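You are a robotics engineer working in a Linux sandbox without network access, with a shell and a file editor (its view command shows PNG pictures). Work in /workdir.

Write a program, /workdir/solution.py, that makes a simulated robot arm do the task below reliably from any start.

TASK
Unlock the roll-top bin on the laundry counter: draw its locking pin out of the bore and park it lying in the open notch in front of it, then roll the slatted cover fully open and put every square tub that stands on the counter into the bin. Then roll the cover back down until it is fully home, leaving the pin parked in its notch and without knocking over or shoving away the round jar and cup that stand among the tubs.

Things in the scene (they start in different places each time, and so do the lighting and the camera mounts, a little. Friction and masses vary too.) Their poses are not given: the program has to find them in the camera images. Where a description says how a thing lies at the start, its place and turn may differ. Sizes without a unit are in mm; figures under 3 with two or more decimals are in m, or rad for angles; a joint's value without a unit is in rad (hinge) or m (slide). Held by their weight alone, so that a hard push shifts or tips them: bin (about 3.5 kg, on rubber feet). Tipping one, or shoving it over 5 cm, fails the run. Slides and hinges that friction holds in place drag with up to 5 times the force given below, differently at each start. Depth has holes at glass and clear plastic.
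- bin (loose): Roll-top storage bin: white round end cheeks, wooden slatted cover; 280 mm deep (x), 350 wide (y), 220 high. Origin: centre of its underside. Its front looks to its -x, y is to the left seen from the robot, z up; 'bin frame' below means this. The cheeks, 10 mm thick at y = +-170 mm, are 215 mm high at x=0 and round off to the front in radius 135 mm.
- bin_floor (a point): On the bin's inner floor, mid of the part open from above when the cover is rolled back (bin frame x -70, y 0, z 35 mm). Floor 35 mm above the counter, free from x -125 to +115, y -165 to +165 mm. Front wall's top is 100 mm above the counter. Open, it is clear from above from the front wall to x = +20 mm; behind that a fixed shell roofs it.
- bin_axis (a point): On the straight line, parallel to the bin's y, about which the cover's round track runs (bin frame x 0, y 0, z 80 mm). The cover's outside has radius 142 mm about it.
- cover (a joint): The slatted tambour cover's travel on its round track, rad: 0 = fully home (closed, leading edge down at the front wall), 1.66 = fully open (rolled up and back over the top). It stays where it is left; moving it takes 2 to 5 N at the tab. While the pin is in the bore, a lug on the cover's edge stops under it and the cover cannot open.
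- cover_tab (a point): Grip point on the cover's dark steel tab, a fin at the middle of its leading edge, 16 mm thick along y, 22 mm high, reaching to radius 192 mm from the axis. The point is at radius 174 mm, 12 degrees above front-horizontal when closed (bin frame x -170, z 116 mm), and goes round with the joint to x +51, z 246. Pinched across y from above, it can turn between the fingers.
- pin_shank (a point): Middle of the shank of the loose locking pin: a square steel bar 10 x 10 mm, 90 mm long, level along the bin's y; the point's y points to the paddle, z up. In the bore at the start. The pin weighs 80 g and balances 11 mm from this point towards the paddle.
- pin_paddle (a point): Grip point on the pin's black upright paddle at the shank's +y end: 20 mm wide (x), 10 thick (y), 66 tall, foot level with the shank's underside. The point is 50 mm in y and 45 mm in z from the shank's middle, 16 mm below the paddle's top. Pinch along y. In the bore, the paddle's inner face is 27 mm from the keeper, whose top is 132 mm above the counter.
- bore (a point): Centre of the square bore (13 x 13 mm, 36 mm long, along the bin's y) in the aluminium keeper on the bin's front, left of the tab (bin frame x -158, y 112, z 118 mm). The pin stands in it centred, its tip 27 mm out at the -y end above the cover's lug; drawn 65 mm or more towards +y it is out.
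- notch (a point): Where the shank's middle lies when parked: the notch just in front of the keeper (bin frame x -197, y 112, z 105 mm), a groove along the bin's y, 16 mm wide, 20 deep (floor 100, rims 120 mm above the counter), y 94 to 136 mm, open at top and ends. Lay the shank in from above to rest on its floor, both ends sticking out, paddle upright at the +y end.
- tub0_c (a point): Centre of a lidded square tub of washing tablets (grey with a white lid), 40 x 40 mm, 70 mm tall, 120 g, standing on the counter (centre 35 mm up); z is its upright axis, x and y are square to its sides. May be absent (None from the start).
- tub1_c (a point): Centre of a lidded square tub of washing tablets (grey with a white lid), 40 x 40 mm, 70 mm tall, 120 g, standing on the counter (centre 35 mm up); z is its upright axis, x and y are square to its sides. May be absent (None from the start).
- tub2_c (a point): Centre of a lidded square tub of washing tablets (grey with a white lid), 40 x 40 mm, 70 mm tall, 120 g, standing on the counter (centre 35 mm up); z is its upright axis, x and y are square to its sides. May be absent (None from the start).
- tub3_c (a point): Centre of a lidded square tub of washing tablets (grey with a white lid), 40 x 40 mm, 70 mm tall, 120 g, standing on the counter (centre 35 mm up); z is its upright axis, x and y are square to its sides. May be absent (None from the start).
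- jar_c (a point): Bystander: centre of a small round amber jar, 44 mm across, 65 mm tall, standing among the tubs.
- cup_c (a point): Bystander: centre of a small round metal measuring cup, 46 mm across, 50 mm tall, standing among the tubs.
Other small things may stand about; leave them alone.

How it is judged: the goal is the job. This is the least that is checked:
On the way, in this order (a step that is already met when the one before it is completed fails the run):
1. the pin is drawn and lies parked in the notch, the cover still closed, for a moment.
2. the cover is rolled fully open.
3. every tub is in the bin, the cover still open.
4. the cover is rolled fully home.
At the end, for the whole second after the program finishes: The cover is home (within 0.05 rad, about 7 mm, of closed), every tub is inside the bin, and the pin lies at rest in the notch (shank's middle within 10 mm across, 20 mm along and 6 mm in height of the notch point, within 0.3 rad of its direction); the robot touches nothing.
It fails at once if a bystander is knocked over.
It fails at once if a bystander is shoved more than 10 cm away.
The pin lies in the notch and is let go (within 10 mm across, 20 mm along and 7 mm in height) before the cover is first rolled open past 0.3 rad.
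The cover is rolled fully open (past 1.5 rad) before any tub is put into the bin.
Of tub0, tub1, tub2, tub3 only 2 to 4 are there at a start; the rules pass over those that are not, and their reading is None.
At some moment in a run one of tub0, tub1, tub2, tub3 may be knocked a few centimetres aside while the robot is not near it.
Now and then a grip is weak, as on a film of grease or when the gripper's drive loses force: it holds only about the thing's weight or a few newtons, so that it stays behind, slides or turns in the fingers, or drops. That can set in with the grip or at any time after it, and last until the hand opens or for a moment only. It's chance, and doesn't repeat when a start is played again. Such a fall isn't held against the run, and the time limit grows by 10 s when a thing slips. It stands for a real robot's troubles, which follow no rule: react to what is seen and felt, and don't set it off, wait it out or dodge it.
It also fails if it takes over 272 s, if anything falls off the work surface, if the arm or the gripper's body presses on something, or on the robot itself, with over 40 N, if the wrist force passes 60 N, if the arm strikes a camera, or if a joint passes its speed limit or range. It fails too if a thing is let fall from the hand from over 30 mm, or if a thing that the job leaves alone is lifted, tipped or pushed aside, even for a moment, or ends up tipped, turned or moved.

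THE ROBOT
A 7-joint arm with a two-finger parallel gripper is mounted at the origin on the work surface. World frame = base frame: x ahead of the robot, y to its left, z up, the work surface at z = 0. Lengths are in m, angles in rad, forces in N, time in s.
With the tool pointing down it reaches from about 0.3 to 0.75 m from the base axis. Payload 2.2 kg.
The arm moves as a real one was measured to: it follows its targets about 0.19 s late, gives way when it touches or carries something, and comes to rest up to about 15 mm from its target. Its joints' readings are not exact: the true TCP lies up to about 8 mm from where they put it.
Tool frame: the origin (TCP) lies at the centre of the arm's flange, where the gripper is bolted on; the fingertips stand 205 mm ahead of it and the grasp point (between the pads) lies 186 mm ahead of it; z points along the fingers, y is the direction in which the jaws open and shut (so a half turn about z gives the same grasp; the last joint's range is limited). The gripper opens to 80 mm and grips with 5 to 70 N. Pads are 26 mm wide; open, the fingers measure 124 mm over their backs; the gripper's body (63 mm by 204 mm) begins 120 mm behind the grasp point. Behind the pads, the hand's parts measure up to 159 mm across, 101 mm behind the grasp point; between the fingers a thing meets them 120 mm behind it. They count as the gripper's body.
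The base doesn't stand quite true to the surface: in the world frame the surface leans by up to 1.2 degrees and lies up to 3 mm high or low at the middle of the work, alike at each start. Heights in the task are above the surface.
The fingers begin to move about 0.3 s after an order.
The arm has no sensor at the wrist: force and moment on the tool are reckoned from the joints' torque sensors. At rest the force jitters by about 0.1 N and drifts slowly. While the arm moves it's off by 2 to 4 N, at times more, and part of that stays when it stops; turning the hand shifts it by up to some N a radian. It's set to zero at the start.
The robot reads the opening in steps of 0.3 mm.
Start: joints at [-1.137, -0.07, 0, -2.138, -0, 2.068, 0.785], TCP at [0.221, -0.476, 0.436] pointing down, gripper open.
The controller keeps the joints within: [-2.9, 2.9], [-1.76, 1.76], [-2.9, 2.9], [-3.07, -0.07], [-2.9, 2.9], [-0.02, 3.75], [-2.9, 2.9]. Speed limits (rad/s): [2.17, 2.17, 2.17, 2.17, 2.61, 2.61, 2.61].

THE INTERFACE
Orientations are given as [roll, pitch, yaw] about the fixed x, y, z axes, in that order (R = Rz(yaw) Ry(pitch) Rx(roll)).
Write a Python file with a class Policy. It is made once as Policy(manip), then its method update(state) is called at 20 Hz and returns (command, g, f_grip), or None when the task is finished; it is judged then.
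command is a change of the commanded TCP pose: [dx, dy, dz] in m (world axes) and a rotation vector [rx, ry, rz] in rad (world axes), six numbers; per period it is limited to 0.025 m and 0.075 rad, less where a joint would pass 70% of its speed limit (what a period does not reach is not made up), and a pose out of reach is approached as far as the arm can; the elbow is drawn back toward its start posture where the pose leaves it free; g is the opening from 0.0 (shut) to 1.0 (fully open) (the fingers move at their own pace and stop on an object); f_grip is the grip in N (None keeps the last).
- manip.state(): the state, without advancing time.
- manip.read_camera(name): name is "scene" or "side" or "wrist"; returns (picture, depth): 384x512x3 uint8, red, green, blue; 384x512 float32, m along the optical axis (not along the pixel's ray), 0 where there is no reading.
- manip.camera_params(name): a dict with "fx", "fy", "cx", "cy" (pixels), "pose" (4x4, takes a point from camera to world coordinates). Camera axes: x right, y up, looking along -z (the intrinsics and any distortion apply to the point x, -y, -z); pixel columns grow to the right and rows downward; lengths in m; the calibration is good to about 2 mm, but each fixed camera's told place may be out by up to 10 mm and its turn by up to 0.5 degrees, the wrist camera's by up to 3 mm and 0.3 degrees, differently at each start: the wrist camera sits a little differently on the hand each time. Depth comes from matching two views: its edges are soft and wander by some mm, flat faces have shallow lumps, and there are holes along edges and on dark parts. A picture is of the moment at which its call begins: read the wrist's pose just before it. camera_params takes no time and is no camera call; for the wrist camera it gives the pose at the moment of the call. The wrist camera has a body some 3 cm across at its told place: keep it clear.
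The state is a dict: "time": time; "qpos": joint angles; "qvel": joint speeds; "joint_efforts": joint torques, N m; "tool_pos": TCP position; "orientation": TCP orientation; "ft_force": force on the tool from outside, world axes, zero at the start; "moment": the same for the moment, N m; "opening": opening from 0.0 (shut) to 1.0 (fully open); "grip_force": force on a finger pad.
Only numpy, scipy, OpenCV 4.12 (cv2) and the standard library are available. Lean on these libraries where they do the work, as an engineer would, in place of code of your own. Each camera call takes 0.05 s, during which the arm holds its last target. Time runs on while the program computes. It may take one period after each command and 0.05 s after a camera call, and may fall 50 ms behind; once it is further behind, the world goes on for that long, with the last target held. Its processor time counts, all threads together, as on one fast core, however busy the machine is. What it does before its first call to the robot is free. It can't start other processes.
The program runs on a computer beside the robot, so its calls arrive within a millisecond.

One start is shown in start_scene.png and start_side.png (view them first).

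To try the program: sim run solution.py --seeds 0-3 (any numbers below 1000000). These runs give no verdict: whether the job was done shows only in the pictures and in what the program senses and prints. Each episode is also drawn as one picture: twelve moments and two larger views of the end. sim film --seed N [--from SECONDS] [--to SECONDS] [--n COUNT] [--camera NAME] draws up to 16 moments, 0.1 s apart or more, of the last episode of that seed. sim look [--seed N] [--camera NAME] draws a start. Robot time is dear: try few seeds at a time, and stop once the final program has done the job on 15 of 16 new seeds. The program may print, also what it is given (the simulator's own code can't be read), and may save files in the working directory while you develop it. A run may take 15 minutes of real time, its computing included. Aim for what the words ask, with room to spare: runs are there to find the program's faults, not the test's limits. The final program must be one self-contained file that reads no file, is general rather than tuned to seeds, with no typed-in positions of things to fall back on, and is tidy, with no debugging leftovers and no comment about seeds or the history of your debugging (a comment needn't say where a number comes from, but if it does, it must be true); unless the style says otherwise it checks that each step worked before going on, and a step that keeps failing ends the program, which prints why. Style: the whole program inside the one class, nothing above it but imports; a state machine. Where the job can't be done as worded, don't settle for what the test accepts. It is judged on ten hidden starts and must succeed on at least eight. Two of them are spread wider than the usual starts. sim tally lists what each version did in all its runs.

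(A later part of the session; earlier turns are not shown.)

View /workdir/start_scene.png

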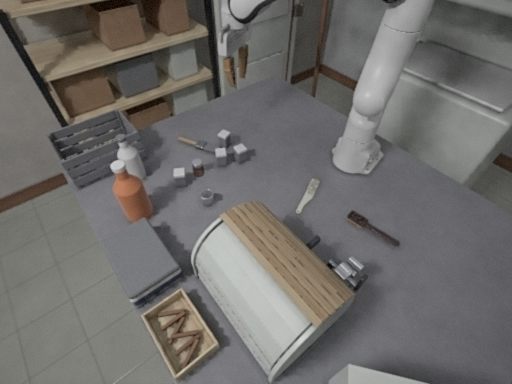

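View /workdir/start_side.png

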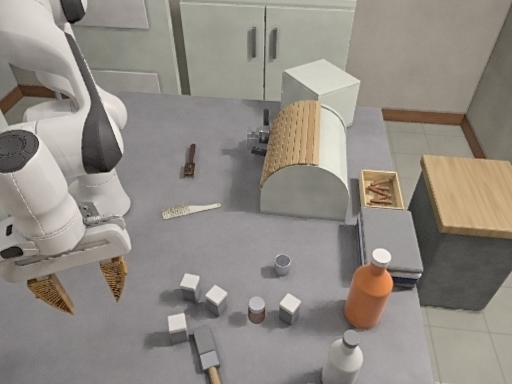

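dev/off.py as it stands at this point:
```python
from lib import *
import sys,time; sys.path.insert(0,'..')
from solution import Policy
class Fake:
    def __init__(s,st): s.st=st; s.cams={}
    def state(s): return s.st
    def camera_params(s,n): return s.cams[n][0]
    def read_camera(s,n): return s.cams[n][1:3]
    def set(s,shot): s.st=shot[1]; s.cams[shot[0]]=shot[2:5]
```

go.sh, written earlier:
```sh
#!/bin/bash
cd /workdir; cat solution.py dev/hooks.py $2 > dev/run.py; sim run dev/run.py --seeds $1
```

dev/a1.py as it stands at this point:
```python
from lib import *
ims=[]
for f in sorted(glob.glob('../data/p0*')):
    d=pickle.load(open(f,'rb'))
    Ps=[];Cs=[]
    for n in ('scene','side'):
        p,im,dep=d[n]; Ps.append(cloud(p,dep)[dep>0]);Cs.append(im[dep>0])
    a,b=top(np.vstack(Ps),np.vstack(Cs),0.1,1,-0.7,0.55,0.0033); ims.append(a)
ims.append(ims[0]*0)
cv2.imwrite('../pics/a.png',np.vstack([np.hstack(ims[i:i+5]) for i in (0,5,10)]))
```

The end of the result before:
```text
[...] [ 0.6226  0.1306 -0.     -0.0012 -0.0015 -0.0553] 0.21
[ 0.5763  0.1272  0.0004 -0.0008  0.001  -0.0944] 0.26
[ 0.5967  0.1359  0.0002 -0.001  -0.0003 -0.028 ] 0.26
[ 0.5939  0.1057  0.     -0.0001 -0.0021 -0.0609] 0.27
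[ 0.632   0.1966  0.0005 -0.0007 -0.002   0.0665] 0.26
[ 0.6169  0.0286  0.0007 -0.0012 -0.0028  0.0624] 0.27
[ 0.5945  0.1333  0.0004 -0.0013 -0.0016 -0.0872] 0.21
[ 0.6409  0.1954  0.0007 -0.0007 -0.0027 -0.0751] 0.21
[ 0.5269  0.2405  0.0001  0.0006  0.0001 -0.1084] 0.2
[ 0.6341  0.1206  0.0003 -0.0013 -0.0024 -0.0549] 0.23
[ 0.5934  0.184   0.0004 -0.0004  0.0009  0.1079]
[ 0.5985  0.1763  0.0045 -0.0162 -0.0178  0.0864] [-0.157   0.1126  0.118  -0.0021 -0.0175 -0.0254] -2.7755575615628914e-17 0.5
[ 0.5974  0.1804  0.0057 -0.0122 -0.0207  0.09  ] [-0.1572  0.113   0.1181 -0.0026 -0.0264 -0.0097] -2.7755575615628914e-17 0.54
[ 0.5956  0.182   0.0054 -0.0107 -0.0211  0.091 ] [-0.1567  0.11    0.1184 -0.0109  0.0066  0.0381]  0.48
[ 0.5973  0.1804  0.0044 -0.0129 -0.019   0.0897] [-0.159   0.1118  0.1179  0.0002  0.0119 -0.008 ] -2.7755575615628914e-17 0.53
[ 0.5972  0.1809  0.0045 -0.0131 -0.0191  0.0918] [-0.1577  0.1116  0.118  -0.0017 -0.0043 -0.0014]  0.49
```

```bash
cd /workdir; dev/go.sh 1
```

```text
seed 1: ran (96.82 s, 1.97 s of it while the program computed)
  peaks (forces smoothed over 0.04 s; joint_speed as a share of its limit): {'wrist_N': 12.47, 'joint_speed': 0.35}
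  printed:
    0.0 -> find_bin
    0.1 -> inspect_lock
       bin d [  4.6  -4.6   3.8 -12.9 -20.8 -18.8]
       8.2 pin 992 [-158.   112.5  118.2   -1.3   30.3    4. ]
    8.2 -> grip_pin
       15.3 close True gap 7.8
    15.3 -> draw_pin
       bin d [-4.6  4.1  0.6  6.  -1.8 -1.1]
       18.5 pin 1653 [-158.8  183.5  118.2   -9.4   46.7   -7.6]
    18.5 -> park_pin
       bin d [0.1 0.8 0.2 2.5 0.9 2.5]
       22.1 pin 1549 [-195.1  189.6  136.5   -1.4  -13.9   -3.5]
       bin d [ 0.8 -1.1  0.3 -1.8 -0.5  0.3]
       25.9 pin 1592 [-197.3  112.4  137.5    2.6   16.1    5.8]
       bin d [-0.2  1.1 -0.2  0.4  0.5  3.1]
       27.8 pin 1608 [-195.8  106.5  129.     2.7    1.4   -1.9]
       bin d [-0.3  0.7 -0.5  1.1  1.   1.4]
       29.9 pin 1411 [-197.8  108.9  105.4   -0.8   69.7  -14.8]
    31.9 -> inspect_lock
       bin d [ 4.1 -4.4 -0.2 -6.9 -0.4 -6. ]
       34.7 pin 1316 [-197.7  110.1  104.7   -3.2   18.4  -12.4]
    34.7 -> open_cover
       38.0 cover 0.005
       bin d [-1.7  3.1  0.4  5.9  1.6  3.4]
       38.0 cover -0.000
       43.8 close True gap 14.0
       51.9 cover 1.515
       bin d [ 1.2 -1.3 -2.2 -5.5 -3.  -5.2]
       51.9 cover 1.510
       59.3 close True gap 14.3
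       64.2 cover 1.555
       bin d [ 0.2 -0.   0.1 -0.8 -0.6 -1.9]
       64.2 cover 1.555
       70.2 close True gap 14.3
       74.5 cover 1.580
       bin d [-0.1  0.   0.  -0.3  0.9 -0.5]
       74.5 cover 1.580
       80.6 close True gap 14.3
       84.8 cover 1.585
       bin d [ 0.3 -0.1 -0.1  0.8  0.7  0.3]
       84.8 cover 1.585
       90.9 close True gap 14.3
       95.2 cover 1.595
       bin d [ 0.1 -0.1 -0.  -0.1 -0.4 -0.3]
       95.2 cover 1.595
    Stopped at 95 s: could not roll the cover open in 5 tries
    95.2 -> None
seed 1 drawn, picture: /workdir/pics/film_16_1.png
1 run
```

```bash
cd /workdir/dev; cat > tr.py <<'E'
from off import *
f=sorted(glob.glob('../data/r_*'))[int(sys.argv[1])]; log,shots=pickle.load(open(f,'rb'))
t0,t1,k=float(sys.argv[2]),float(sys.argv[3]),int(sys.argv[4]); p=Policy(Fake(log[0][0]))
np.set_printoptions(precision=1,suppress=True,formatter={'float':lambda v:'%6.1f'%v})
B=[s[5]['bin'] for s in shots if s[1]['time']<=t1 and s[5]['bin'] is not None][-1]
for i,(st,tg,trim,n,op) in enumerate(log):
    if t0<=st['time']<=t1 and i%k==0:
        p.sense(st); e=p.difference(p.hand,log[max(0,i-4)][1])*1e3
        print('%.2f'%st['time'],p.local(B,p.hand[:3,3])*1e3,'e',e,'tr',trim[:3]*1e3,'F',st['ft_force'],'%.1f %.1f'%(p.gap*1e3,st['grip_force']))
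E
cat > sh.py <<'E'
from off import *
f=sorted(glob.glob('../data/r_*'))[int(sys.argv[1])]; log,shots=pickle.load(open(f,'rb'))
t0,t1=float(sys.argv[2]),float(sys.argv[3]); ims=[]
for s in shots:
    if t0<=s[1]['time']<=t1 and (s[0]=='wrist' or len(sys.argv)>4):
        im=s[3][...,::-1].copy(); cv2.putText(im,'%.1f %s'%(s[1]['time'],s[5]['state']),(5,20),0,.6,(0,255,255),2); ims.append(im)
ims=ims[:16]
while len(ims)%4: ims.append(ims[0]*0)
cv2.imwrite('../pics/a.png',np.vstack([np.hstack(ims[i:i+4]) for i in range(0,len(ims),4)]))
E
python3 tr.py -1 8 31 4; python3 tr.py -1 43 50 4;  python3 sh.py -1 0 80
```

View /workdir/pics/a.png

```text
8.00 [-129.8   46.0  263.4] e [   1.0    0.2   -0.1    1.1    0.2    8.4] tr [  -0.2   -3.2    3.2] F [  -4.0    1.5    1.2] 79.9 0.0
8.20 [-131.2   45.4  264.2] e [  -0.3   -0.5    0.7    1.4   -1.1    8.7] tr [  -0.3   -3.1    2.9] F [  -4.1    2.4    1.5] 79.9 0.0
8.73 [-132.2   46.3  263.5] e [  -0.9   -1.2    0.8    1.7   -1.2    8.5] tr [  -0.1   -2.9    2.8] F [  -4.2    1.6    1.1] 79.9 0.0
8.93 [-138.4   67.0  256.8] e [  -0.7  -11.8    8.7    7.0   -7.5    5.9] tr [  -0.1   -2.9    2.8] F [  -4.9    1.0   -0.8] 73.9 0.0
9.13 [-151.3  112.9  236.4] e [  -4.9  -13.4   10.0    6.1  -11.2    9.9] tr [  -0.1   -2.9    2.8] F [  -4.8    2.3    1.4] 54.5 0.0
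9.33 [-162.8  148.2  214.9] e [ -11.0   -9.9    2.9    0.1   -8.1   13.1] tr [   2.9    0.1    1.0] F [  -5.9    4.5   -0.2] 37.4 0.0
9.53 [-160.3  156.5  209.3] e [  -8.7   -3.1   -2.0   -1.6   -4.8    6.6] tr [   6.9    2.6    1.5] F [  -5.4    2.8    0.2] 36.1 0.0
9.73 [-152.8  157.7  210.7] e [  -1.3   -1.2   -0.4    3.8   -8.2   -0.7] tr [   9.0    3.5    2.1] F [  -5.1    3.4    1.5] 36.1 0.0
9.93 [-148.3  158.8  211.4] e [   3.1    0.4    0.3    6.9  -10.1   -3.7] tr [   8.1    3.6    2.0] F [  -6.9    2.5   -0.1] 36.1 0.0
10.13 [-147.4  160.4  210.7] e [   3.8    2.0   -0.3    7.1   -9.4   -2.3] tr [   6.2    2.9    2.0] F [  -5.8    1.9    0.3] 36.1 0.0
10.33 [-148.3  160.9  210.2] e [   2.8    2.4   -0.9    5.4   -7.3   -0.6] tr [   4.6    1.7    2.4] F [  -5.2    2.0   -0.1] 36.1 0.0
10.53 [-149.6  160.2  210.0] e [   1.6    1.6   -1.0    2.0   -3.3   -0.4] tr [   3.6    0.7    2.9] F [  -4.6    3.1    0.6] 36.1 0.0
10.73 [-150.3  159.5  210.0] e [   1.0    0.8   -1.0   -0.4   -0.5   -0.8] tr [   3.0    0.2    3.4] F [  -4.0    2.6    0.2] 36.1 0.0
10.93 [-150.5  159.2  210.0] e [   0.8    0.5   -0.8   -1.4    0.4   -1.1] tr [   2.6   -0.1    3.9] F [  -3.7    2.6    0.2] 36.1 0.0
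11.13 [-150.6  159.0  209.3] e [   0.7    0.3    3.8   -2.2    1.5   -1.1] tr [   2.1   -0.3    3.0] F [  -3.8    2.6   -0.2] 36.1 0.0
11.33 [-152.4  158.2  202.5] e [  -0.9   -0.7    7.2   -8.9   11.5   -1.1] tr [   2.2   -0.2   -0.2] F [  -4.4    2.4    1.1] 36.1 0.0
11.53 [-153.2  158.2  188.0] e [  -1.3   -0.9    5.0   -9.3   14.6   -1.1] tr [   2.8    0.3   -3.3] F [  -4.2    1.7    0.6] 36.1 0.0
11.73 [-153.1  158.9  171.7] e [  -0.9   -0.3    0.3   -5.2   11.4   -0.6] tr [   3.4    0.5   -4.4] F [  -4.4    2.6   -1.3] 36.1 0.0
11.93 [-152.9  159.1  160.6] e [  -0.5   -0.1   -2.7   -2.2    6.5    1.0] tr [   3.7    0.6   -3.5] F [  -4.7    1.6   -0.0] 36.1 0.0
12.13 [-152.5  159.3  157.6] e [  -0.0    0.1   -3.5   -0.5    2.4    2.1] tr [   3.8    0.6   -1.8] F [  -4.7    1.3    0.5] 36.1 0.0
12.33 [-152.0  159.7  157.8] e [   0.4    0.5   -3.3    0.5    0.4    1.7] tr [   3.7    0.4   -0.2] F [  -4.7    1.5    0.8] 36.1 0.0
12.53 [-152.0  159.7  157.8] e [   0.4    0.5   -3.3    0.2    0.2    1.0] tr [   3.4    0.2    1.5] F [  -5.0    1.7    1.1] 36.1 0.0
12.73 [-151.9  159.6  157.8] e [   0.5    0.4   -3.3   -0.1   -0.0    0.5] tr [   3.2   -0.1    3.1] F [  -5.2    2.0    1.4] 36.1 0.0
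12.93 [-151.7  159.6  158.4] e [   0.7    0.5   -2.7    0.3   -1.2    0.3] tr [   2.9   -0.3    4.7] F [  -4.9    2.3    0.9] 36.1 0.0
13.13 [-151.2  159.8  159.9] e [   1.2    0.7   -1.2    1.8   -3.7    0.3] tr [   2.4   -0.6    5.5] F [  -4.9    1.6    1.1] 36.1 0.0
13.33 [-150.8  159.9  161.1] e [   1.5    0.9   -0.0    2.8   -5.5    0.4] tr [   1.7   -1.0    5.7] F [  -4.9    2.3    1.0] 36.1 0.0
13.53 [-150.7  160.0  161.3] e [   1.6    0.9    0.2    2.9   -6.0    0.4] tr [   0.9   -1.5    5.6] F [  -4.8    2.3    1.3] 36.1 0.0
13.73 [-150.7  159.9  161.3] e [   1.6    0.9    0.2    2.7   -6.1    0.3] tr [   0.1   -1.9    5.5] F [  -4.8    2.4    1.1] 36.1 0.0
13.93 [-150.7  159.9  161.3] e [   1.6    0.8    0.2    2.6   -6.2    0.3] tr [  -0.7   -2.4    5.4] F [  -4.8    2.6    0.8] 36.1 0.0
14.13 [-150.7  159.8  161.3] e [   1.6    0.8    0.2    2.4   -6.3    0.3] tr [  -1.5   -2.8    5.3] F [  -4.8    2.6    0.8] 36.1 0.0
14.33 [-150.9  159.6  161.2] e [   1.4    0.6    0.1    1.5   -5.5    0.3] tr [  -2.2   -3.1    5.2] F [  -5.2    2.4    0.9] 36.1 0.0
14.53 [-151.6  159.1  161.0] e [   0.8    0.0   -0.1   -0.3   -3.4    0.2] tr [  -2.6   -3.2    5.3] F [  -5.5    2.9    0.2] 36.1 0.0
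14.73 [-152.1  158.8  160.8] e [   0.4   -0.4   -0.3   -1.6   -2.0    0.1] tr [  -2.6   -3.2    5.3] F [  -5.1    3.2    0.5] 36.1 0.0
14.93 [-152.1  158.5  160.7] e [   0.3   -0.7   -0.4   -2.1   -1.6   -0.2] tr [  -2.6   -3.2    5.3] F [  -5.5    3.7    0.5] 29.8 0.0
15.13 [-152.1  158.4  160.7] e [   0.4   -0.8   -0.4   -2.4   -1.5   -0.4] tr [  -2.6   -3.2    5.3] F [  -5.3    2.9    0.6] 10.4 0.1
15.33 [-152.1  158.0  160.7] e [   0.4   -1.2   -0.4   -2.8   -1.1   -1.0] tr [  -2.7   -2.9    5.2] F [  -5.5    2.9   -1.1] 7.8 40.0
15.53 [-152.1  158.0  160.7] e [   0.5   -1.6   -0.4   -2.9   -1.1   -0.9] tr [  -2.7   -2.2    5.2] F [  -5.2    2.9   -1.1] 7.8 40.0
15.73 [-153.4  160.0  160.7] e [  -0.7   -3.4   -0.3   -2.9   -1.1    3.2] tr [  -2.8   -0.9    5.2] F [  -5.8    2.9   -1.3] 7.8 40.0
15.93 [-154.3  164.1  162.1] e [  -1.4   -5.8    1.1   -1.1   -3.6    5.4] tr [  -3.1    1.4    5.2] F [  -5.4    2.6   -1.3] 7.8 40.0
16.13 [-154.8  171.8  163.5] e [  -1.9   -6.9    2.6    1.9   -7.3    4.4] tr [  -3.3    4.6    5.1] F [  -3.6    0.4   -1.6] 7.8 40.0
16.33 [-154.8  184.2  163.6] e [  -2.2   -4.5    2.7    3.4   -8.6    2.4] tr [  -3.6    7.4    5.1] F [  -3.7    1.9   -1.2] 7.8 40.0
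16.53 [-155.0  198.0  163.5] e [  -2.7   -1.5    2.7    2.4   -6.1    2.0] tr [  -3.7    8.6    5.1] F [  -4.4    3.3   -0.8] 7.8 40.0
16.73 [-154.9  210.3  163.3] e [  -2.9    0.1    2.6    0.2   -2.2    1.2] tr [  -3.7    8.7    5.1] F [  -5.0    2.1    0.1] 7.8 40.0
16.93 [-154.9  220.6  163.2] e [  -2.9    0.6    2.6   -1.3    0.6    0.3] tr [  -3.7    8.3    5.1] F [  -4.9    2.7   -0.7] 7.8 40.0
17.13 [-155.0  229.0  163.0] e [  -3.0    0.8    2.4   -1.9    2.0   -0.6] tr [  -3.6    7.8    5.1] F [  -5.6    3.4    0.2] 7.8 40.0
17.33 [-155.8  235.1  162.5] e [  -3.9    0.9    1.9   -2.9    3.4   -1.8] tr [  -3.6    7.3    5.1] F [  -5.1    2.8   -1.2] 7.8 40.0
17.53 [-155.7  238.3  162.2] e [  -3.9    1.3    1.7   -2.1    2.8   -1.3] tr [  -3.5    6.5    5.1] F [  -4.6    2.6   -0.8] 7.8 40.0
17.73 [-155.7  238.5  162.2] e [  -3.9    1.5    1.7   -2.1    2.8   -1.1] tr [  -2.0    5.8    4.5] F [  -4.7    2.7   -0.8] 7.8 40.0
17.93 [-155.7  238.5  162.1] e [  -3.8    1.4    1.6   -2.2    2.9   -1.1] tr [  -0.1    5.0    3.7] F [  -5.0    3.1   -0.6] 7.8 40.0
18.13 [-155.1  237.6  161.6] e [  -3.2    0.6    1.2   -2.9    3.2   -2.8] tr [   1.6    4.5    3.0] F [  -4.9    2.6   -0.5] 7.8 40.0
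18.33 [-154.1  236.1  160.9] e [  -2.0   -0.8    0.5   -4.1    3.6   -5.7] tr [   2.9    4.7    2.6] F [  -5.2    1.5    0.1] 7.8 40.0
18.69 [-152.9  235.6  160.6] e [  -0.8   -1.2    0.2   -4.4    3.4   -7.6] tr [   3.5    5.2    2.5] F [  -5.4    1.9   -0.0] 7.8 40.0
18.89 [-153.2  236.0  160.6] e [   0.7   -0.8   -0.7   -4.7    5.2   -6.9] tr [   3.7    5.7    2.6] F [  -5.4    1.2    0.0] 7.8 40.0
19.09 [-157.3  240.8  161.8] e [   7.8    3.8   -5.0   -6.2   15.5    2.9] tr [   3.4    5.8    2.8] F [  -3.8    0.8   -1.2] 7.8 40.0
19.29 [-169.8  246.6  168.3] e [  10.3    8.6   -6.0   -5.3   24.8    6.7] tr [   1.4    3.8    4.3] F [  -2.9    2.8   -2.0] 7.8 40.0
19.49 [-184.8  248.5  176.9] e [   6.6    9.3   -3.1   -0.0   25.5    4.1] tr [  -2.4   -0.2    6.5] F [  -5.1    1.6   -0.1] 7.8 40.0
19.69 [-194.0  244.4  182.7] e [  -0.4    4.4    1.6    2.7   12.3    0.8] tr [  -3.5   -3.4    6.6] F [  -7.2    2.2   -0.3] 7.8 40.0
19.89 [-197.3  239.5  183.5] e [  -3.3   -0.8    2.4    2.4    2.0   -1.1] tr [  -2.3   -3.8    5.4] F [  -5.4    1.5   -1.7] 7.8 40.0
20.09 [-198.0  237.9  182.1] e [  -3.7   -2.5    1.0    1.5   -2.0   -0.9] tr [  -0.4   -2.8    4.6] F [  -5.7    1.8   -1.8] 7.8 40.0
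20.29 [-197.7  237.9  181.9] e [  -3.5   -2.4    0.8    1.7   -3.2   -0.5] tr [   1.4   -1.5    4.2] F [  -5.7    2.0   -1.7] 7.8 40.0
20.49 [-197.4  237.6  181.9] e [  -3.2   -2.7    0.8    1.9   -3.3   -1.2] tr [   3.0   -0.3    3.8] F [  -5.5    1.8   -2.0] 7.8 40.0
20.69 [-196.9  237.1  181.9] e [  -2.6   -3.2    0.8    1.8   -3.4   -2.5] tr [   4.4    1.2    3.4] F [  -5.5    0.8   -0.7] 7.8 40.0
20.89 [-196.6  236.7  181.9] e [  -2.3   -3.5    0.8    1.8   -3.4   -3.3] tr [   5.6    2.9    3.0] F [  -5.6    0.7   -1.0] 7.8 40.0
21.09 [-196.4  237.1  181.9] e [  -2.1   -3.1    0.8    1.9   -3.6   -3.2] tr [   6.7    4.6    2.5] F [  -5.5    0.3   -0.8] 7.8 40.0
21.29 [-195.3  238.6  181.6] e [  -1.1   -1.5    0.6    2.4   -3.9   -2.5] tr [   7.5    5.7    2.2] F [  -5.0    1.6   -1.2] 7.8 40.0
21.49 [-193.9  240.1  180.9] e [   0.2    0.1   -0.1    2.5   -3.9   -2.3] tr [   7.6    5.9    2.1] F [  -5.8    2.1   -0.4] 7.8 40.0
21.69 [-193.0  241.0  180.4] e [   1.0    1.1   -0.6    2.4   -3.8   -2.3] tr [   7.3    5.6    2.3] F [  -5.5    1.8   -0.1] 7.8 40.0
21.89 [-192.6  241.2  180.4] e [   1.3    1.3   -0.7    2.5   -3.9   -2.4] tr [   6.6    4.9    2.6] F [  -5.3    2.1   -0.1] 7.8 40.0
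22.09 [-192.6  241.2  180.4] e [   1.4    1.4   -0.6    2.5   -4.1   -2.3] tr [   6.0    4.2    3.0] F [  -5.4    2.1   -0.2] 7.8 40.0
22.42 [-192.6  241.2  180.4] e [   1.4    1.3   -0.6    2.4   -4.1   -2.4] tr [   5.3    3.6    3.3] F [  -5.5    2.1   -0.2] 7.8 40.0
22.62 [-190.8  239.2  180.3] e [   2.8    5.3   -0.7    1.9   -5.1   -7.2] tr [   4.3    1.9    3.6] F [  -6.3    3.3   -0.0] 7.8 40.0
22.82 [-187.1  230.4  178.5] e [   6.1   11.3   -2.7   -3.2   -4.8   -9.9] tr [   4.3    1.9    3.6] F [  -4.7    2.6   -0.5] 7.8 40.0
23.02 [-185.7  212.5  177.2] e [   7.5   12.4   -4.2  -11.0   -2.1   -9.8] tr [   4.3    1.9    3.6] F [  -6.0    4.8   -0.3] 7.8 40.0
23.22 [-185.3  191.9  178.3] e [   8.0   10.8   -3.2  -15.2   -0.8  -10.0] tr [   3.3    0.9    4.0] F [  -2.7    2.3   -1.2] 7.8 40.0
23.42 [-186.8  174.5  179.6] e [   6.9    7.7   -2.1  -17.6    0.8   -8.4] tr [  -0.5   -3.0    5.3] F [  -4.1    3.0   -1.0] 7.8 40.0
23.62 [-191.3  162.1  181.3] e [   2.9    0.7   -0.5  -18.1    2.6   -2.8] tr [  -2.8   -4.8    5.8] F [  -4.7    3.1   -1.0] 7.8 40.0
23.82 [-195.6  157.7  183.2] e [  -0.9   -4.0    1.4  -14.5    0.1    2.8] tr [  -3.0   -3.4    5.5] F [  -4.1    2.3   -0.7] 7.8 40.0
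24.02 [-196.8  157.6  183.4] e [  -2.1   -4.3    1.5   -8.1   -3.3    4.6] tr [  -2.1   -1.2    4.7] F [  -4.6    2.8   -1.5] 7.8 40.0
24.22 [-196.7  158.8  183.1] e [  -2.1   -3.0    1.2   -1.7   -3.2    3.2] tr [  -1.0    0.5    4.0] F [  -5.0    2.7   -1.2] 7.8 40.0
24.42 [-196.4  159.5  183.2] e [  -1.9   -2.3    1.4    2.2   -2.7    1.2] tr [  -0.0    1.8    3.4] F [  -5.6    3.0   -1.0] 7.8 40.0
24.62 [-196.3  159.6  183.3] e [  -1.8   -2.2    1.4    3.5   -2.2   -0.2] tr [   0.9    2.9    2.7] F [  -5.4    2.9   -1.2] 7.8 40.0
24.82 [-196.2  159.5  183.3] e [  -1.7   -2.3    1.4    3.6   -2.1   -0.4] tr [   1.8    4.0    2.0] F [  -5.5    3.0   -1.0] 7.8 40.0
25.02 [-196.4  159.6  183.1] e [  -1.9   -2.2    1.2    3.2   -1.9   -0.2] tr [   2.6    5.1    1.3] F [  -5.1    3.0   -1.0] 7.8 40.0
25.22 [-196.6  159.8  182.0] e [  -2.1   -2.0    0.1    2.2   -1.0    0.6] tr [   3.7    6.2    1.0] F [  -5.0    3.7   -0.0] 7.8 40.0
25.42 [-196.6  160.1  180.9] e [  -2.1   -1.8   -1.0    1.2   -0.2    1.0] tr [   4.8    7.1    1.4] F [  -5.2    3.4   -0.4] 7.8 40.0
25.62 [-195.5  160.9  181.0] e [  -1.1   -0.8   -0.9    1.4   -0.9    1.1] tr [   5.5    7.7    1.9] F [  -4.8    3.1   -0.9] 7.8 40.0
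25.82 [-194.1  161.8  181.4] e [   0.2    0.2   -0.5    2.2   -2.1    1.0] tr [   5.7    7.8    2.2] F [  -4.5    3.6   -0.7] 7.8 40.0
26.16 [-193.3  162.3  181.4] e [   1.0    0.8   -0.4    2.4   -2.6    0.9] tr [   5.2    7.5    2.4] F [  -4.7    3.1   -0.9] 7.8 40.0
26.36 [-192.0  163.2  179.4] e [   1.7    3.3    4.2    3.3    8.8    4.5] tr [   4.6    6.5    1.3] F [  -4.0    3.3   -1.2] 7.8 40.0
26.56 [-191.6  163.5  174.6] e [   2.0    4.0    1.7    4.3   12.0    5.7] tr [   3.6    4.4   -0.3] F [  -4.9    2.0   -1.5] 7.8 40.0
26.76 [-192.6  162.9  171.7] e [   1.1    3.3   -1.2    5.3   11.1    5.8] tr [   2.9    2.7   -0.2] F [  -5.0    1.6   -0.4] 7.8 40.0
26.96 [-193.2  162.5  170.1] e [   0.5    2.9   -2.8    5.8   10.6    6.0] tr [   2.5    1.2    0.9] F [  -5.0    2.0   -1.0] 7.8 40.0
27.16 [-193.4  162.3  169.5] e [   0.4    2.7   -3.4    5.7   10.1    5.5] tr [   2.3   -0.2    2.5] F [  -4.7    1.7   -1.0] 7.8 40.0
27.36 [-193.0  161.8  169.9] e [   0.8    2.1   -3.0    3.0    6.6    3.2] tr [   2.0   -1.4    4.2] F [  -5.1    2.4   -1.6] 7.8 40.0
27.56 [-193.0  161.1  171.3] e [   0.9    1.4   -1.6    1.5    1.9    1.1] tr [   1.5   -2.2    5.2] F [  -5.4    2.3   -1.9] 7.8 40.0
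27.76 [-193.4  160.4  172.7] e [   0.6    0.7   -0.2    1.6   -1.3   -0.0] tr [   1.2   -2.7    5.6] F [  -5.3    2.7   -0.7] 7.8 40.0
28.10 [-194.0  159.7  173.3] e [   0.0   -0.0    0.4    1.6   -2.3   -0.5] tr [   1.1   -2.8    5.4] F [  -4.6    3.2   -1.0] 7.8 40.0
28.30 [-194.6  159.4  172.7] e [  -0.5   -0.6    1.2    0.7   -1.2   -0.5] tr [   1.2   -2.6    5.0] F [  -4.0    3.1   -1.4] 7.8 40.0
28.50 [-195.8  159.0  171.1] e [  -1.6   -1.6    2.9   -0.3   -0.2   -0.4] tr [   1.8   -2.0    3.9] F [  -4.2    1.9   -0.6] 7.8 40.0
28.70 [-196.9  159.1  168.1] e [  -2.5   -2.4    4.7    1.2   -2.1   -0.4] tr [   2.9   -0.9    1.9] F [  -4.6    2.5   -1.9] 7.8 40.0
28.90 [-196.9  160.0  162.6] e [  -2.2   -2.4    4.2    1.9   -3.4   -0.2] tr [   4.1    0.3   -0.5] F [  -4.5    3.6   -1.7] 7.8 40.0
29.10 [-196.2  161.5  155.0] e [  -1.4   -1.6    1.3    0.5   -1.9   -0.3] tr [   4.9    1.3   -1.7] F [  -3.8    4.3   -1.5] 7.8 40.0
29.30 [-195.8  162.6  148.7] e [  -0.8   -1.1   -1.5   -0.8   -0.2   -0.3] tr [   5.4    1.9   -1.4] F [  -6.7    4.0    4.2] 7.8 40.0
29.50 [-195.4  163.0  148.7] e [  -0.5   -0.8   -0.1   -0.2   -1.7   -0.3] tr [   5.7    2.3   -1.2] F [  -6.1    2.8    2.5] 7.8 40.0
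29.70 [-195.4  163.0  148.7] e [  -0.4   -0.8   -0.1   -0.2   -1.8   -0.3] tr [   5.7    2.3   -1.2] F [  -6.1    2.7    2.4] 7.8 40.0
29.90 [-195.4  163.0  148.7] e [  -0.4   -0.8   -0.1   -0.2   -1.8   -0.3] tr [   5.7    2.3   -1.2] F [  -6.1    2.7    2.4] 7.8 40.0
30.27 [-195.4  163.0  148.7] e [  -0.4   -0.8   -0.1   -0.2   -1.8   -0.3] tr [   5.7    2.3   -1.2] F [  -6.1    2.7    2.5] 7.8 40.0
30.48 [-195.4  163.1  148.7] e [  -0.4   -0.8   -0.1   -0.1   -1.8   -0.3] tr [   5.7    2.3   -1.2] F [  -5.5    3.3    0.7] 10.1 0.2
30.68 [-195.6  162.9  148.2] e [  -0.6   -0.9   -0.7   -0.9   -1.0   -0.3] tr [   5.7    2.3   -1.2] F [  -5.7    3.5    0.1] 28.3 0.0
30.88 [-195.7  162.9  147.8] e [  -0.7   -1.0   -1.0   -1.3   -0.5   -0.3] tr [   5.7    2.3   -1.2] F [  -5.3    3.6    0.2] 35.8 0.0
43.17 [-170.7    1.3  117.2] e [   0.8   -0.6    0.5   -2.1   -1.0   -2.8] tr [  -2.1    0.8    5.6] F [  -6.1    3.5   -0.2] 44.9 0.0
43.38 [-170.7    1.4  117.2] e [   0.8   -0.5    0.5   -0.9   -0.5   -4.7] tr [  -2.1    0.8    5.6] F [  -6.2    3.3   -0.5] 34.2 0.0
43.58 [-171.5    5.5  117.7] e [  -0.4    3.6    0.8    2.3   -0.2   -1.4] tr [  -2.1    0.8    5.6] F [   0.4    0.1   -4.7] 14.8 18.4
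43.77 [-171.4    5.3  117.7] e [  -0.3    3.3    0.8    2.4   -0.2   -2.0] tr [  -2.1    0.8    5.6] F [  -2.6    5.2   -5.3] 14.0 25.0
43.98 [-171.4    5.3  117.7] e [  -0.3    3.3    0.8    2.4   -0.2   -2.0] tr [  -2.1    0.8    5.6] F [  -2.6    5.1   -5.2] 14.0 25.0
44.17 [-171.4    5.3  117.7] e [  -0.7    3.3   -1.1    2.5   -0.2   -2.0] tr [  -2.1    0.8    5.6] F [  -2.9    5.1   -5.5] 14.0 25.0
44.38 [-171.3    5.3  117.9] e [  -1.5    3.2   -5.2    1.9    0.3   -1.7] tr [  -2.1    0.8    5.6] F [  -2.6    6.2   -9.0] 14.0 25.0
44.58 [-171.0    5.3  118.9] e [  -2.8    3.0  -10.6   -0.4    5.0   -1.0] tr [  -2.1    0.8    5.6] F [  -2.7    5.7  -11.5] 14.0 25.0
44.77 [-170.0    5.2  122.5] e [  -4.3    2.7  -15.2   -4.3   11.9   -0.7] tr [  -2.1    0.8    5.6] F [  -3.9    5.7  -12.1] 14.0 25.0
44.98 [-168.0    5.1  129.3] e [  -6.0    2.5  -18.1   -6.1   14.1   -0.8] tr [  -2.1    0.8    5.6] F [  -3.1    5.0  -11.0] 14.0 25.0
45.17 [-165.6    5.0  136.6] e [  -8.4    2.2  -21.8   -7.0   15.8   -0.8] tr [  -2.1    0.8    5.6] F [  -4.4    5.8  -12.0] 14.0 25.0
45.38 [-162.6    4.9  144.4] e [ -11.7    1.8  -25.8   -8.5   17.8   -0.5] tr [  -2.1    0.8    5.6] F [  -2.9    5.4  -12.4] 14.3 25.0
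45.58 [-158.0    4.8  154.6] e [ -15.1    1.4  -27.8   -8.5   16.0   -0.0] tr [  -2.1    0.8    5.6] F [  -6.3    4.3  -12.8] 14.3 25.0
45.77 [-152.1    4.6  165.8] e [ -18.6    0.9  -28.7   -6.6   13.0    0.1] tr [  -2.1    0.8    5.6] F [  -7.6    3.6  -11.4] 14.3 25.0
45.98 [-144.9    4.5  177.2] e [ -22.5    0.5  -29.1   -5.9   13.0   -0.2] tr [  -2.1    0.8    5.6] F [ -10.7    4.8  -11.1] 14.3 25.0
46.17 [-134.8    4.3  190.8] e [ -25.1    0.1  -26.6   -3.6    8.5   -0.2] tr [  -2.1    0.8    5.6] F [  -9.6    3.2  -13.1] 14.3 25.0
46.38 [-123.4    4.2  203.2] e [ -27.6   -0.1  -24.1   -1.9    5.9   -0.2] tr [  -2.1    0.8    5.6] F [  -9.8    2.7   -9.5] 14.3 25.0
46.58 [-112.1    4.2  213.4] e [ -31.2   -0.5  -22.6   -2.6    9.5   -0.5] tr [  -2.1    0.8    5.6] F [ -12.6    2.6   -8.9] 14.3 25.0
46.77 [ -99.2    4.1  223.1] e [ -33.8   -0.7  -19.9   -2.7   11.0   -0.7] tr [  -2.1    0.8    5.6] F [ -11.9    3.6   -6.2] 14.3 25.0
46.98 [ -84.7    4.1  232.0] e [ -35.2   -0.8  -16.5   -2.0   10.3   -0.9] tr [  -2.1    0.8    5.6] F [ -14.5    2.5   -3.5] 14.3 25.0
47.17 [ -69.3    4.2  239.5] e [ -35.5   -0.8  -12.7   -1.0    7.9   -1.1] tr [  -2.1    0.8    5.6] F [ -15.3    3.4   -3.4] 14.3 25.0
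47.38 [ -53.1    4.3  245.5] e [ -34.8   -0.6   -8.9    0.7    1.6   -1.0] tr [  -2.1    0.8    5.6] F [ -15.6    1.9   -1.6] 14.3 25.0
47.58 [ -37.5    4.4  249.7] e [ -33.7   -0.4   -5.5    2.1   -4.7   -0.7] tr [  -2.1    0.8    5.6] F [ -14.0    1.8    0.1] 14.3 25.0
47.77 [ -22.8    4.5  252.2] e [ -32.4   -0.2   -2.6    2.7   -8.0   -0.5] tr [  -2.1    0.8    5.6] F [ -13.5    3.7    1.5] 14.0 25.0
47.98 [  -9.3    4.6  253.5] e [ -30.9    0.1   -0.1    2.6   -8.5   -0.5] tr [  -2.1    0.8    5.6] F [ -12.8    3.5    1.8] 14.0 25.0
48.17 [   2.7    4.8  253.7] e [ -29.1    0.4    1.8    2.2   -7.6   -0.5] tr [  -2.1    0.8    5.6] F [ -12.4    2.5    2.8] 14.0 25.0
48.38 [  13.0    4.9  253.3] e [ -27.3    0.6    3.2    1.6   -6.1   -0.3] tr [  -2.1    0.8    5.6] F [ -12.4    2.6    3.4] 14.0 25.0
48.58 [  21.2    5.0  252.5] e [ -25.6    0.9    4.2    1.0   -4.7   -0.2] tr [  -2.1    0.8    5.6] F [ -12.6    2.5    3.1] 14.0 25.0
48.77 [  27.0    5.0  251.7] e [ -23.9    1.1    4.7    0.4   -3.1   -0.1] tr [  -2.1    0.8    5.6] F [ -12.7    3.4    3.1] 14.0 25.0
48.98 [  30.0    5.1  251.2] e [ -22.8    1.2    4.8   -0.2   -0.9   -0.1] tr [  -2.1    0.8    5.6] F [ -12.2    1.9    4.4] 14.0 25.0
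49.17 [  30.6    5.1  251.1] e [ -22.2    1.2    4.7   -0.7    1.2   -0.1] tr [  -2.1    0.8    5.6] F [ -12.2    1.7    4.6] 14.0 25.0
49.38 [  30.7    5.1  251.1] e [ -22.2    1.2    4.7   -0.8    1.5   -0.1] tr [  -2.1    0.8    5.6] F [ -12.1    1.8    4.5] 14.0 25.0
49.58 [  30.7    5.1  251.1] e [ -22.2    1.2    4.7   -0.8    1.5   -0.1] tr [  -2.1    0.8    5.6] F [ -12.1    1.8    4.5] 14.0 25.0
49.77 [  32.7    4.8  251.2] e [ -20.1    1.1    4.8    0.3   -2.1   -0.3] tr [  -2.1    0.8    5.6] F [  -5.2    1.9    0.6] 20.2 0.0
49.98 [  39.6    1.5  249.5] e [ -13.0   -1.6    3.4    0.9   -8.3   -2.4] tr [  -2.1    0.8    5.6] F [  -6.4    1.9   -0.1] 39.4 0.0
```

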